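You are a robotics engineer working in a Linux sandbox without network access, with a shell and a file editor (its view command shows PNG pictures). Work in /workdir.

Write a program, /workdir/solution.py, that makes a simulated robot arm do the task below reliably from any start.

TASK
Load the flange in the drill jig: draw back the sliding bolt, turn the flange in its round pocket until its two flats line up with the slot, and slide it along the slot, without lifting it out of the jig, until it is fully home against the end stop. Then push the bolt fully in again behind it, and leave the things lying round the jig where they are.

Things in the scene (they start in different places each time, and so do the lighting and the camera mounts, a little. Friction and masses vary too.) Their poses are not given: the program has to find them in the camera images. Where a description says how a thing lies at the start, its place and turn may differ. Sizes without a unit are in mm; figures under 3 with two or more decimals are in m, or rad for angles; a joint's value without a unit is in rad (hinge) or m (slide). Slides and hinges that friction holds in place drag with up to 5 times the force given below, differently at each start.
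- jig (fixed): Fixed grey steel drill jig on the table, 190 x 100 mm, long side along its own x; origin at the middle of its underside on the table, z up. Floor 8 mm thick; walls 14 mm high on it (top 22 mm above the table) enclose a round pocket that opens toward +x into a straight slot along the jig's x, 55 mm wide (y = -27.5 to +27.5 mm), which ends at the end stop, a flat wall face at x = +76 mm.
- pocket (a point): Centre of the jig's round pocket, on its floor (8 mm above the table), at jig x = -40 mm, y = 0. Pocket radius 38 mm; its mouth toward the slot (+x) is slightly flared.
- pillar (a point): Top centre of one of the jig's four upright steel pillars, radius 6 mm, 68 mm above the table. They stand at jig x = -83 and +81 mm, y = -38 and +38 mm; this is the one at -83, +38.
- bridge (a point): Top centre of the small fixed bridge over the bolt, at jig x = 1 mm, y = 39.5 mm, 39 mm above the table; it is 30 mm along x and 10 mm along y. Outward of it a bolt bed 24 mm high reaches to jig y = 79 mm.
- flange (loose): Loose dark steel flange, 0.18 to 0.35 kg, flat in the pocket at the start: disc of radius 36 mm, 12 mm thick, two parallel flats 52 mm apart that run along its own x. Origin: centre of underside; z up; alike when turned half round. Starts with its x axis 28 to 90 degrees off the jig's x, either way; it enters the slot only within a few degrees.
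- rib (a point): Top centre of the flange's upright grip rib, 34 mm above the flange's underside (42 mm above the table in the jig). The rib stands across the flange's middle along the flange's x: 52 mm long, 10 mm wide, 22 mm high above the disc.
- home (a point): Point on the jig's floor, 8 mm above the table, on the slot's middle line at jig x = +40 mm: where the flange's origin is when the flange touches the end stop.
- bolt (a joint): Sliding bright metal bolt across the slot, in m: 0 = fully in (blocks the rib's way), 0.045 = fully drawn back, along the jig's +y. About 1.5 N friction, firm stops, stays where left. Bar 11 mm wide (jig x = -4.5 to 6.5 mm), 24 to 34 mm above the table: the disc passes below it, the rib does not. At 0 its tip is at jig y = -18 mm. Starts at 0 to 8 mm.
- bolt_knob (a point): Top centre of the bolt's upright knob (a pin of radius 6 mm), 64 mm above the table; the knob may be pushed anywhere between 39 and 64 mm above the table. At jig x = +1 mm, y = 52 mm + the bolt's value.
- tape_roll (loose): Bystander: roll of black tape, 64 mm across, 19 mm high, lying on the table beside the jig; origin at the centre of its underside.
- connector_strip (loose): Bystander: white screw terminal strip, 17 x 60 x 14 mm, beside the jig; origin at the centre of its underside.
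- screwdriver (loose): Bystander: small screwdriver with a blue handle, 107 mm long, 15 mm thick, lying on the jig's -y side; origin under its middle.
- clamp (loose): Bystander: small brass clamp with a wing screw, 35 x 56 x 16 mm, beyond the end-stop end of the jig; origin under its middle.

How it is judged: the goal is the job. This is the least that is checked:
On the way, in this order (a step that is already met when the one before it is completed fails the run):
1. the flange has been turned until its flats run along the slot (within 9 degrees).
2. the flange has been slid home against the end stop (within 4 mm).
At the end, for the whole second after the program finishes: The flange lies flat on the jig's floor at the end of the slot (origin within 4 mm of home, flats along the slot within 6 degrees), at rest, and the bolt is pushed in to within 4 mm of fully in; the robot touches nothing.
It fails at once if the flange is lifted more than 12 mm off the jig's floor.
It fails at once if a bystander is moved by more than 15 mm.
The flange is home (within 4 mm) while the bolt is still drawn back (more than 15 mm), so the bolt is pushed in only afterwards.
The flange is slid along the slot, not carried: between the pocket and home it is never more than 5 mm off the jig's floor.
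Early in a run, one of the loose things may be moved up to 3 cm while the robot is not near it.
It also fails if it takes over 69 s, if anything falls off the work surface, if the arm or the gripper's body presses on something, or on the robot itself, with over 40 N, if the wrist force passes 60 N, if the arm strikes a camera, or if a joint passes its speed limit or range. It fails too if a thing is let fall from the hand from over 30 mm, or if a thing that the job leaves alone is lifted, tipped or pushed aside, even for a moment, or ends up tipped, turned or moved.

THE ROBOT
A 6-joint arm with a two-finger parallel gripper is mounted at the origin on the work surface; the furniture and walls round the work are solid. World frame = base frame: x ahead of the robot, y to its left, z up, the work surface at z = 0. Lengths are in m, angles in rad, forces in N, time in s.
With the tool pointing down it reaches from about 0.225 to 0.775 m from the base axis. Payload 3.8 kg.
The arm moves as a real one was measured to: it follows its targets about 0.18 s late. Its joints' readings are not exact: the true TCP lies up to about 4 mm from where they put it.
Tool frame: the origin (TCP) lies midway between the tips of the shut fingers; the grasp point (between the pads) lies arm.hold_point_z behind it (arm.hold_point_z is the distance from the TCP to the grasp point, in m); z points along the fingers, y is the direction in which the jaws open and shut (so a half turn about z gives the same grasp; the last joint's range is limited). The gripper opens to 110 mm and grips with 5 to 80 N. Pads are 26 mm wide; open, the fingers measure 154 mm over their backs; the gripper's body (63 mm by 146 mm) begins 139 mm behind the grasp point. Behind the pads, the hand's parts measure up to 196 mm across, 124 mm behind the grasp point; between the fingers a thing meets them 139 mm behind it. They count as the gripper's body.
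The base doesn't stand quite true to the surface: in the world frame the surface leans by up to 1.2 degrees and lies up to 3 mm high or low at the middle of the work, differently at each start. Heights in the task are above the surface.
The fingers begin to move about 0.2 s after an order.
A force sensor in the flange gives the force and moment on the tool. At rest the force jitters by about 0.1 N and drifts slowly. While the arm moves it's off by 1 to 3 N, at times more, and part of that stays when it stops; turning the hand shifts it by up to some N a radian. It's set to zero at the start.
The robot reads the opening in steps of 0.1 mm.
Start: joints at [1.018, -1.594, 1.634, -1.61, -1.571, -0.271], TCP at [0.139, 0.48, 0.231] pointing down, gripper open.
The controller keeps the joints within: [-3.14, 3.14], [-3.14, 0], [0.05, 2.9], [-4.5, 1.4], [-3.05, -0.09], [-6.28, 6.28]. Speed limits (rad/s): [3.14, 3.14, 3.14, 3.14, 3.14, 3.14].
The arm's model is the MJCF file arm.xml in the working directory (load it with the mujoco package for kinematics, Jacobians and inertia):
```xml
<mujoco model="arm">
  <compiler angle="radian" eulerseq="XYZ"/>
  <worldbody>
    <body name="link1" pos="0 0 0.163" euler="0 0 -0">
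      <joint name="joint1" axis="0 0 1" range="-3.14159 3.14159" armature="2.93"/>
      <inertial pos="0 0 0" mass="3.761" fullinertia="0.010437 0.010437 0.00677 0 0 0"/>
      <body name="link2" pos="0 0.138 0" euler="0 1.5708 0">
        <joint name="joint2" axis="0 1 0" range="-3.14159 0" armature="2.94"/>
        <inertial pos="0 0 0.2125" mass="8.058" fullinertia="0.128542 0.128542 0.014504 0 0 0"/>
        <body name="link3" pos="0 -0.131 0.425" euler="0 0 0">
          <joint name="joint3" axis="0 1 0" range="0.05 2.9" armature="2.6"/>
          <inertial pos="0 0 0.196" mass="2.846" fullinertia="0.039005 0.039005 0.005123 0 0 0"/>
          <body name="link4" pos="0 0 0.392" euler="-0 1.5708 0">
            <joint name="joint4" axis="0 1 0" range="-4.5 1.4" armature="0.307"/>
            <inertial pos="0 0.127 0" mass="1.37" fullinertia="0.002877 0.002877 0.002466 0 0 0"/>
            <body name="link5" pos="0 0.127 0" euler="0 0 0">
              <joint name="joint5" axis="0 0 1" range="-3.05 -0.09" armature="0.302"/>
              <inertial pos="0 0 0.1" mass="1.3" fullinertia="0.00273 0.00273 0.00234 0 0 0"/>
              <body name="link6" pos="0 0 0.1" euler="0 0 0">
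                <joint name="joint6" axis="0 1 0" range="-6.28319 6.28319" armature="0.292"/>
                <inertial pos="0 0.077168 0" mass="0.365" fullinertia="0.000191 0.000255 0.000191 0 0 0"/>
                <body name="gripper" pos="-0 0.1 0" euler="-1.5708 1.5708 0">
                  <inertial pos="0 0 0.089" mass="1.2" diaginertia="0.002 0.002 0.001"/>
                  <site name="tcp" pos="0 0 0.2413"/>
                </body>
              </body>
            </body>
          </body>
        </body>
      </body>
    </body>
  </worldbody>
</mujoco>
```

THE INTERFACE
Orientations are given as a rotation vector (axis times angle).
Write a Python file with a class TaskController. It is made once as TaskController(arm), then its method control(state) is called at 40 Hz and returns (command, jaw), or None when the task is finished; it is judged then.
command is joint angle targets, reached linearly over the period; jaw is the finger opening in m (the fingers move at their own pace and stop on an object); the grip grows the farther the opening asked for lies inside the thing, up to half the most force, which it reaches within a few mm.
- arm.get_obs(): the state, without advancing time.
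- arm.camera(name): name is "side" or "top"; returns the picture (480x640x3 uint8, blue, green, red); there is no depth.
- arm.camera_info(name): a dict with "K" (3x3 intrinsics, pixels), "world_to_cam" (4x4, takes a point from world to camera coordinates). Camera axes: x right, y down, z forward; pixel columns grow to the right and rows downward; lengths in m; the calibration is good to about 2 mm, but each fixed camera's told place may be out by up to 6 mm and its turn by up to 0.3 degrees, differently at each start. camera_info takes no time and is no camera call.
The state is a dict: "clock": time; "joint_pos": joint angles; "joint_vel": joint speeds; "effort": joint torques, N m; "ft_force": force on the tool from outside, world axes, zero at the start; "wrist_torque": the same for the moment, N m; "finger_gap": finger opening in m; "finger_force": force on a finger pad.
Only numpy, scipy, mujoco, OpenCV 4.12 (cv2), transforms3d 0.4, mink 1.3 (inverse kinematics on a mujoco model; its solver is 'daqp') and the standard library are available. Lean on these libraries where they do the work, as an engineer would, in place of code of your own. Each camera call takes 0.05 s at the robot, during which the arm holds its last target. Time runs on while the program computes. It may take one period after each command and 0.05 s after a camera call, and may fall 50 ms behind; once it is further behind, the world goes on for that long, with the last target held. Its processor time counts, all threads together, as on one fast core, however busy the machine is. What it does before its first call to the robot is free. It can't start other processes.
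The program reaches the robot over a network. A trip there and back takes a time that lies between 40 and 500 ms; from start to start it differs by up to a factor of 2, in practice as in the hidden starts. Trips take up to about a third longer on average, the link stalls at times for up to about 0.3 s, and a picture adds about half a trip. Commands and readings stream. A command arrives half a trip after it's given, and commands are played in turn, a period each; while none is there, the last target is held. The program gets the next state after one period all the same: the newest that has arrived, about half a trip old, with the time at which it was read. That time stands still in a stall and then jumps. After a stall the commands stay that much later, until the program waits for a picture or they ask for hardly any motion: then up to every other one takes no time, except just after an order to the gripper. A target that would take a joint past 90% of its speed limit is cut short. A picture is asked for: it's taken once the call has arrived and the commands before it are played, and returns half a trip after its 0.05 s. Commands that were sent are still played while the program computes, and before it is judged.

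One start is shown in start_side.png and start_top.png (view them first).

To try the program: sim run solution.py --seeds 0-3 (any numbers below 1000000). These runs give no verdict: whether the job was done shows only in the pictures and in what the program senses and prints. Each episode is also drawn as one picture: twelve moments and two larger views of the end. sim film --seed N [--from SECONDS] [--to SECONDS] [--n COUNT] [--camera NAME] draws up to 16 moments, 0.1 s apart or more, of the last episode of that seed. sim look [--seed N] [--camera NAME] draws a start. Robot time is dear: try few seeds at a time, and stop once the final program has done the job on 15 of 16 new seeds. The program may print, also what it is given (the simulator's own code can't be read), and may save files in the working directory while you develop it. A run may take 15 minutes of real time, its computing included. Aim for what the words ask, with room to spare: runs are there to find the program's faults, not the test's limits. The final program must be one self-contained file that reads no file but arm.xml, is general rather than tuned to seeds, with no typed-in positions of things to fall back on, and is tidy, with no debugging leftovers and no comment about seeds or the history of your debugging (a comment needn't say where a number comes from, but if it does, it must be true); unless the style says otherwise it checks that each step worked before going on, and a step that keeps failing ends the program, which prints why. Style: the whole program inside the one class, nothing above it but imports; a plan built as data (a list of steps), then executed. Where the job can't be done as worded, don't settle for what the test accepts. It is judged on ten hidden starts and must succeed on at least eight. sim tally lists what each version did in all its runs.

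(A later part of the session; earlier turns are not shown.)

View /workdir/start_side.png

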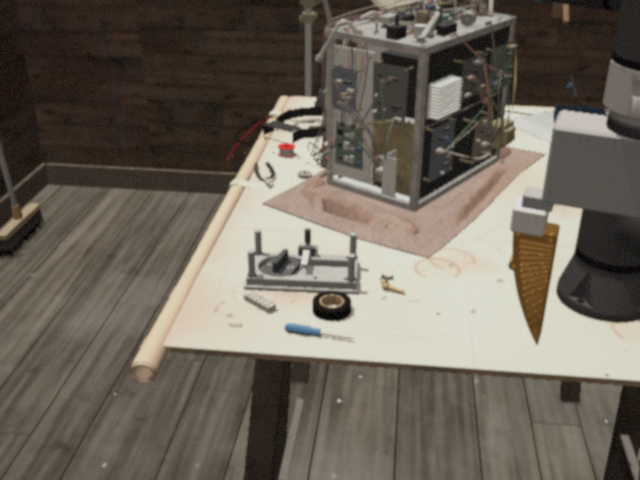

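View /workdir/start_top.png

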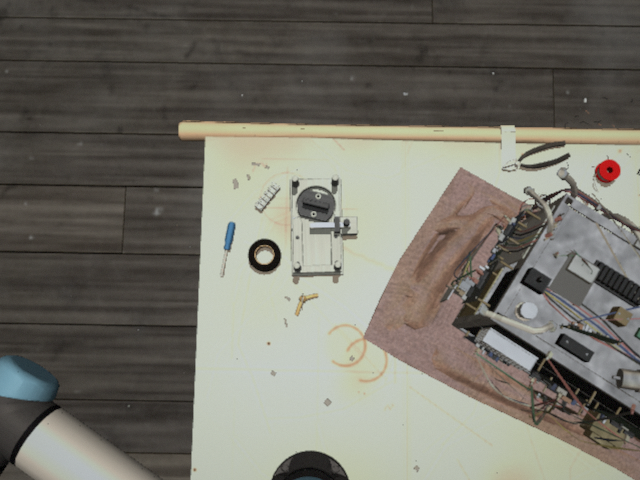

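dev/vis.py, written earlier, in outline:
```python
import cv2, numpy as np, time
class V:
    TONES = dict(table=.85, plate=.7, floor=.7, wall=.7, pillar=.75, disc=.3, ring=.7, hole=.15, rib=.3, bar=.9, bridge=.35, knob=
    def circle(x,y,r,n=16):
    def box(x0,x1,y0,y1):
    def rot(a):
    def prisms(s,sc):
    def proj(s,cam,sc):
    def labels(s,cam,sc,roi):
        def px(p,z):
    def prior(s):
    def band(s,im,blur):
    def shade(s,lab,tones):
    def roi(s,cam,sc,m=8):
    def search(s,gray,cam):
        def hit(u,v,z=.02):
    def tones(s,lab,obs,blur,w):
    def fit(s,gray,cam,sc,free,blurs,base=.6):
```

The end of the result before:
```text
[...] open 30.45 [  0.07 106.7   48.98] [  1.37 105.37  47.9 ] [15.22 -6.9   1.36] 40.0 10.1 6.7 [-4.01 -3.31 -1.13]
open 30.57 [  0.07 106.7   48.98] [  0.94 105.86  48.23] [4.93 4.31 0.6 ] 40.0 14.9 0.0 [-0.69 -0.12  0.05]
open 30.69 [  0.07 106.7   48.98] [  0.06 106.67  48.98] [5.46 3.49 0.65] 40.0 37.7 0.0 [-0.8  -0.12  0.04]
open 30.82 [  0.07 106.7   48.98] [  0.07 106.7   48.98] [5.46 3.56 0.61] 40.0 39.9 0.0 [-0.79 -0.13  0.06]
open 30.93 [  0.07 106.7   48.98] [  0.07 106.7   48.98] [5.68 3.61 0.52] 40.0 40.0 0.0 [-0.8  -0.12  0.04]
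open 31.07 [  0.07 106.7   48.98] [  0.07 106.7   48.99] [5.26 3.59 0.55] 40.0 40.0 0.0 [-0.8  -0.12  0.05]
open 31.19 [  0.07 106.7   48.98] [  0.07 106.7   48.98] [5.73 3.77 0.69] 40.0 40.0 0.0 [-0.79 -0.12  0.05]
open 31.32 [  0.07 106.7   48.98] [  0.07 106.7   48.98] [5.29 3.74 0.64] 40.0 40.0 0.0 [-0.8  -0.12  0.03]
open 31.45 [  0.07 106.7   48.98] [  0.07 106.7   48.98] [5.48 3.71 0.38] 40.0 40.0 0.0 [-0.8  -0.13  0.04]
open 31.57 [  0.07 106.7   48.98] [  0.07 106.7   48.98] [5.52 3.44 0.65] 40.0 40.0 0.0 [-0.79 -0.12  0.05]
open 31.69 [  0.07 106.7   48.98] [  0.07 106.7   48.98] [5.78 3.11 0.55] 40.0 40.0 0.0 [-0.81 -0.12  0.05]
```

```bash
cd /workdir; sim film --seed 7 --from 10 --to 30 --n 4 --camera side; for s in $(seq 100 159); do sim look --seed $s --camera top | awk '{print $2}' | xargs -I{} mv {} data/top_$s.png; done; ls data | wc -l; python -c "
import cv2;print(cv2.imread('data/top_100.png').shape)"
```

View /workdir/pics/film_13_7.png

```text
picture: /workdir/pics/part_0_7.png
74
(480, 640, 3)
```

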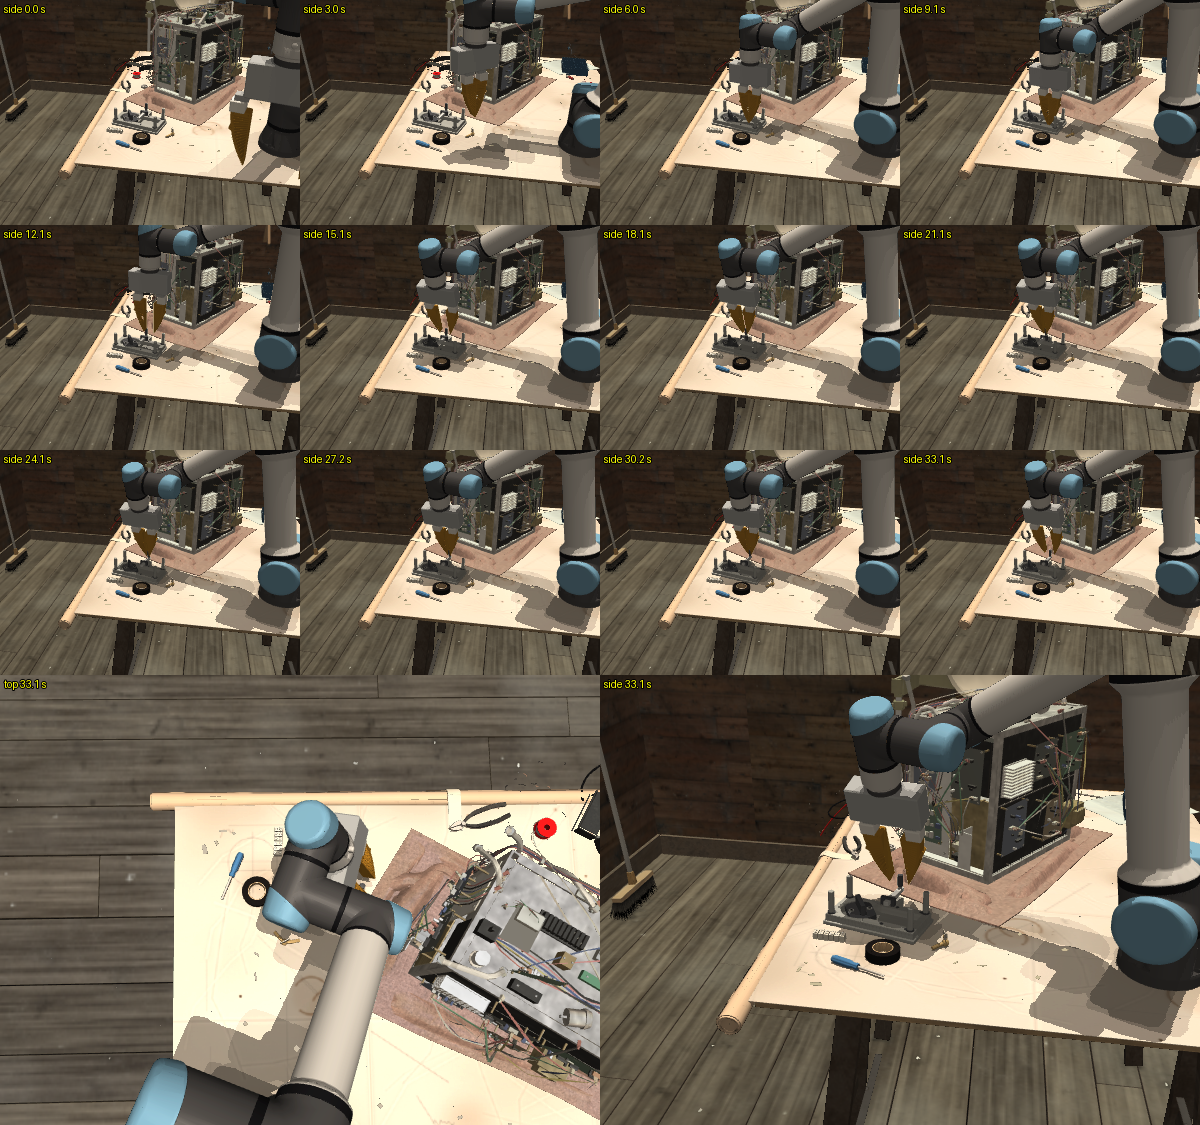

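```bash
cd /workdir; cat > dev/many.py <<'E'
import sys;sys.path.insert(0,'dev')
from vis import *
import pickle,glob
cv2.setNumThreads(1);np.set_printoptions(precision=2,suppress=True,linewidth=200)
cam=pickle.load(open(sorted(glob.glob('data/g*.pkl'))[7],'rb'))['top'][1];v=V();T=[]
for f in sorted(glob.glob('data/top_*.png')):
    im=cv2.imread(f);g=cv2.cvtColor(im,cv2.COLOR_BGR2GRAY).astype(np.float32)/255
    c=v.search(g,cam)
    o=[x for x in c if np.hypot(x[1]-c[0][1],x[2]-c[0][2])>30 or abs((x[3]-c[0][3]+180)%360-180)>30][0]
    R=[]
    for k in(c[0],o):
        sc=[k[1],k[2],0,k[3],-40,0,0,4]
        sc=v.scan(g,cam,sc,6,np.arange(0,180,10));sc,q=v.fit(g,cam,sc,[0,1,3],[2,2,1])
        sc=v.scan(g,cam,sc,6,np.arange(0,180,10));sc,q=v.fit(g,cam,sc,[0,1,3,4,5,6,7],[1,.7,.5,.5,.5]);R.append((sc,q))
    sc=R[0][0];w=lambda p:(sc[:2]+v.rot(np.radians(sc[3]))@p-[310,-260])@[.56,.83]
    print(f[9:12],'%.2f %.2f | %.2f %.2f'%(c[0][0],o[0],R[0][1],R[1][1]),sc,'knob %.0f home %.0f'%(w([1,97]),w([40,0])))
    T.append(im[120:350,250:520])
cv2.imwrite('z.png',np.vstack([np.hstack(T[i:i+7]) for i in range(0,56,7)]))
E
OMP_NUM_THREADS=1 python dev/many.py
```

View /workdir/z.png

```text
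100 0.60 0.31 | 0.80 0.51 [488.92 -81.52   0.   150.45 -38.66  -0.37 141.05   4.29] knob 151 home 245
101 0.43 0.30 | 0.79 0.56 [451.79 -77.53   0.   187.22 -39.96   1.4   73.99   5.98] knob 157 home 204
102 0.43 0.31 | 0.78 0.48 [ 434.32 -194.31    0.    170.5   -39.79    0.26   97.35    7.27] knob 35 home 108
103 0.45 0.30 | 0.83 0.41 [ 492.09 -148.93    0.    207.72  -39.36    0.41  109.38    4.94] knob 147 home 159
104 0.64 0.33 | 0.89 0.53 [517.03 -23.09   0.   157.07 -40.54   0.11  80.14   3.89] knob 217 home 305
105 0.49 0.30 | 0.86 0.44 [484.11 -65.74   0.   185.16 -40.43  -0.28  93.58   4.51] knob 183 home 233
106 0.36 0.32 | 0.69 0.53 [495.76 -34.36   0.   178.87 -38.52  -0.88  51.91   1.72] knob 209 home 270
107 0.49 0.30 | 0.81 0.60 [ 445.77 -105.61    0.    199.87  -39.89   -0.04  150.74    1.75] knob 146 home 172
108 0.45 0.34 | 0.79 0.55 [ 434.43 -147.12    0.    170.97  -40.64   -0.14  137.85    3.91] knob 75 home 146
109 0.47 0.32 | 0.90 0.60 [ 433.68 -120.11    0.    170.1   -40.09   -0.61   90.32    3.96] knob 96 home 169
110 0.47 0.37 | 0.76 0.52 [ 461.97 -146.52    0.    181.01  -39.7     0.48  114.88    1.64] knob 99 home 156
111 0.34 0.30 | 0.75 0.48 [ 532.65 -220.73    0.    194.68  -40.21   -0.7   148.55    1.95] knob 92 home 127
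112 0.59 0.31 | 0.78 0.47 [453.97 -66.92   0.   149.96 -40.81  -1.02  60.97   1.89] knob 144 home 238
113 0.45 0.32 | 0.82 0.53 [ 509.22 -127.24    0.    188.59  -40.28    1.19   48.99    1.72] knob 150 home 195
114 0.34 0.34 | 0.45 0.78 [ 358.96 -117.15    0.    151.06  -40.75    0.31   17.59   -0.37] knob 49 home 142
115 0.47 0.32 | 0.85 0.42 [ 518.08 -193.98    0.    204.93  -41.32   -0.34   78.17    1.54] knob 120 home 137
116 0.55 0.30 | 0.92 0.58 [508.43 -26.85   0.   211.96 -40.32   0.75  95.6    2.27] knob 264 home 268
117 0.30 0.29 | 0.55 0.73 [ 412.95 -133.69    0.    157.75  -39.33   -2.9    68.78    0.42] knob 67 home 154
118 0.60 0.31 | 0.84 0.43 [521.23 -54.84   0.   162.01 -39.71  -0.99 142.55   3.13] knob 195 home 278
119 0.52 0.32 | 0.82 0.58 [ 432.81 -103.02    0.    159.85  -39.58   -0.44   30.56    4.56] knob 105 home 189
120 0.51 0.36 | 0.90 0.58 [501.1  -58.35   0.   193.76 -40.15   0.69  73.89   6.23] knob 208 home 245
121 0.40 0.29 | 0.76 0.46 [ 527.55 -189.41    0.    188.74  -39.59    0.96   74.81    2.24] knob 108 home 153
122 0.59 0.31 | 0.86 0.45 [ 494.08 -140.13    0.    163.91  -39.74    0.05   37.69    6.98] knob 110 home 190
123 0.42 0.31 | 0.72 0.48 [ 520.91 -241.29    0.    159.84  -40.77   -0.23   62.82    6.45] knob 39 home 124
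124 0.48 0.34 | 0.86 0.55 [455.35 -43.22   0.   200.6  -39.78   1.17 100.88   2.85] knob 204 home 229
125 0.48 0.34 | 0.87 0.61 [525.95 -20.2    0.   159.26 -40.85   0.37 136.12   2.8 ] knob 225 home 311
126 0.56 0.32 | 0.84 0.46 [543.37 -44.92   0.   216.26 -41.05   0.13 141.24   4.09] knob 275 home 272
127 0.53 0.30 | 0.91 0.45 [543.78 -56.91   0.   210.93 -40.46   0.47 128.64   2.18] knob 257 home 263
128 0.45 0.33 | 0.78 0.41 [ 461.39 -111.59    0.    177.53  -41.15    0.55  132.11    4.45] knob 125 home 187
129 0.43 0.31 | 0.84 0.48 [ 444.96 -147.36    0.    208.05  -39.69    0.65   73.2     5.58] knob 123 home 134
130 0.32 0.29 | 0.78 0.43 [ 450.58 -128.09    0.    177.16  -39.99    0.96   91.14    4.82] knob 105 home 167
131 0.56 0.32 | 0.76 0.37 [459.06 -28.18   0.   157.19 -41.19   0.93  99.53   4.13] knob 180 home 268
132 0.42 0.32 | 0.76 0.52 [459.94 -35.98   0.   207.21 -39.75   0.5  143.69   6.5 ] knob 222 home 235
133 0.43 0.30 | 0.77 0.50 [463.13 -24.33   0.   188.94 -39.53   0.22 136.05   3.38] knob 210 home 254
134 0.44 0.32 | 0.86 0.59 [473.18 -31.99   0.   202.17 -40.19   0.93 109.31   2.1 ] knob 226 home 247
135 0.50 0.32 | 0.73 0.59 [ 541.37 -160.91    0.    215.07  -39.71   -0.22   89.13    5.88] knob 176 home 174
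136 0.50 0.33 | 0.82 0.53 [ 484.85 -153.88    0.    172.31  -39.78    0.47   54.34    2.59] knob 99 home 168
137 0.40 0.33 | 0.84 0.43 [ 475.14 -181.56    0.    191.86  -40.42   -0.05   71.31    0.9 ] knob 89 home 129
138 0.50 0.32 | 0.80 0.55 [ 440.28 -112.44    0.    212.47  -39.11    0.72   48.68    2.71] knob 156 home 159
139 0.61 0.30 | 0.84 0.46 [ 508.93 -123.3     0.    151.7   -38.91   -0.59   57.09    5.67] knob 128 home 221
140 0.57 0.29 | 0.84 0.49 [ 517.9  -148.81    0.    162.98  -40.18   -0.06   55.83    1.6 ] knob 116 home 197
141 0.52 0.29 | 0.76 0.49 [429.12 -78.01   0.   160.18 -39.91   0.3   64.45   3.53] knob 123 home 208
142 0.44 0.32 | 0.81 0.58 [ 452.9  -156.43    0.    213.51  -39.64    0.62   59.69    2.77] knob 128 home 129
143 0.48 0.29 | 0.78 0.43 [480.6  -19.24   0.   193.94 -39.42   0.98  42.46   3.28] knob 230 home 266
144 0.58 0.37 | 0.82 0.56 [442.71 -52.37   0.   155.42 -40.13  -1.01 129.7    3.5 ] knob 151 home 240
145 0.46 0.36 | 0.79 0.56 [ 498.93 -193.06    0.    161.    -39.22    1.36  123.3     1.97] knob 67 home 151
146 0.51 0.32 | 0.74 0.50 [ 493.41 -109.28    0.    172.97  -39.32    0.45  118.62    1.56] knob 141 home 210
147 0.47 0.29 | 0.86 0.41 [ 462.36 -110.87    0.    187.22  -39.86    0.46  113.96    2.79] knob 135 home 183
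148 0.47 0.32 | 0.80 0.48 [ 519.87 -194.56    0.    194.11  -39.95    1.13   55.68    3.44] knob 106 home 142
149 0.50 0.32 | 0.88 0.40 [ 468.19 -102.13    0.    197.55  -40.26    0.19  150.43    4.11] knob 158 home 188
150 0.46 0.34 | 0.83 0.58 [ 441.66 -120.51    0.    171.18  -39.9     0.63   41.68    3.01] knob 101 home 172
151 0.32 0.28 | 0.71 0.46 [ 519.26 -189.39    0.    195.86  -40.55    0.63  140.49    3.25] knob 112 home 145
152 0.36 0.31 | 0.82 0.39 [ 451.55 -193.42    0.    183.77  -39.85    0.65   74.47    2.56] knob 57 home 110
153 0.39 0.30 | 0.79 0.44 [ 499.06 -127.31    0.    206.53  -40.45    1.52   99.9     6.25] knob 167 home 181
154 0.44 0.30 | 0.75 0.46 [494.98 -43.06   0.   160.93 -38.64  -0.92 136.52   5.41] knob 190 home 273
155 0.46 0.33 | 0.87 0.59 [ 447.62 -104.71    0.    190.7   -40.72    0.71  134.85    2.85] knob 136 home 178
156 0.35 0.28 | 0.74 0.47 [499.9  -84.65   0.   152.69 -39.52   0.2  119.34   0.97] knob 155 home 247
157 0.52 0.33 | 0.81 0.57 [519.69  -4.94   0.   161.54 -39.92  -0.63 116.32   5.39] knob 235 home 318
158 0.50 0.31 | 0.82 0.40 [450.53 -44.35   0.   187.75 -39.58   1.55 149.69   1.82] knob 185 home 231
159 0.44 0.29 | 0.79 0.38 [ 453.33 -182.64    0.    169.13  -39.38    0.46  140.67    1.97] knob 55 home 129
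```

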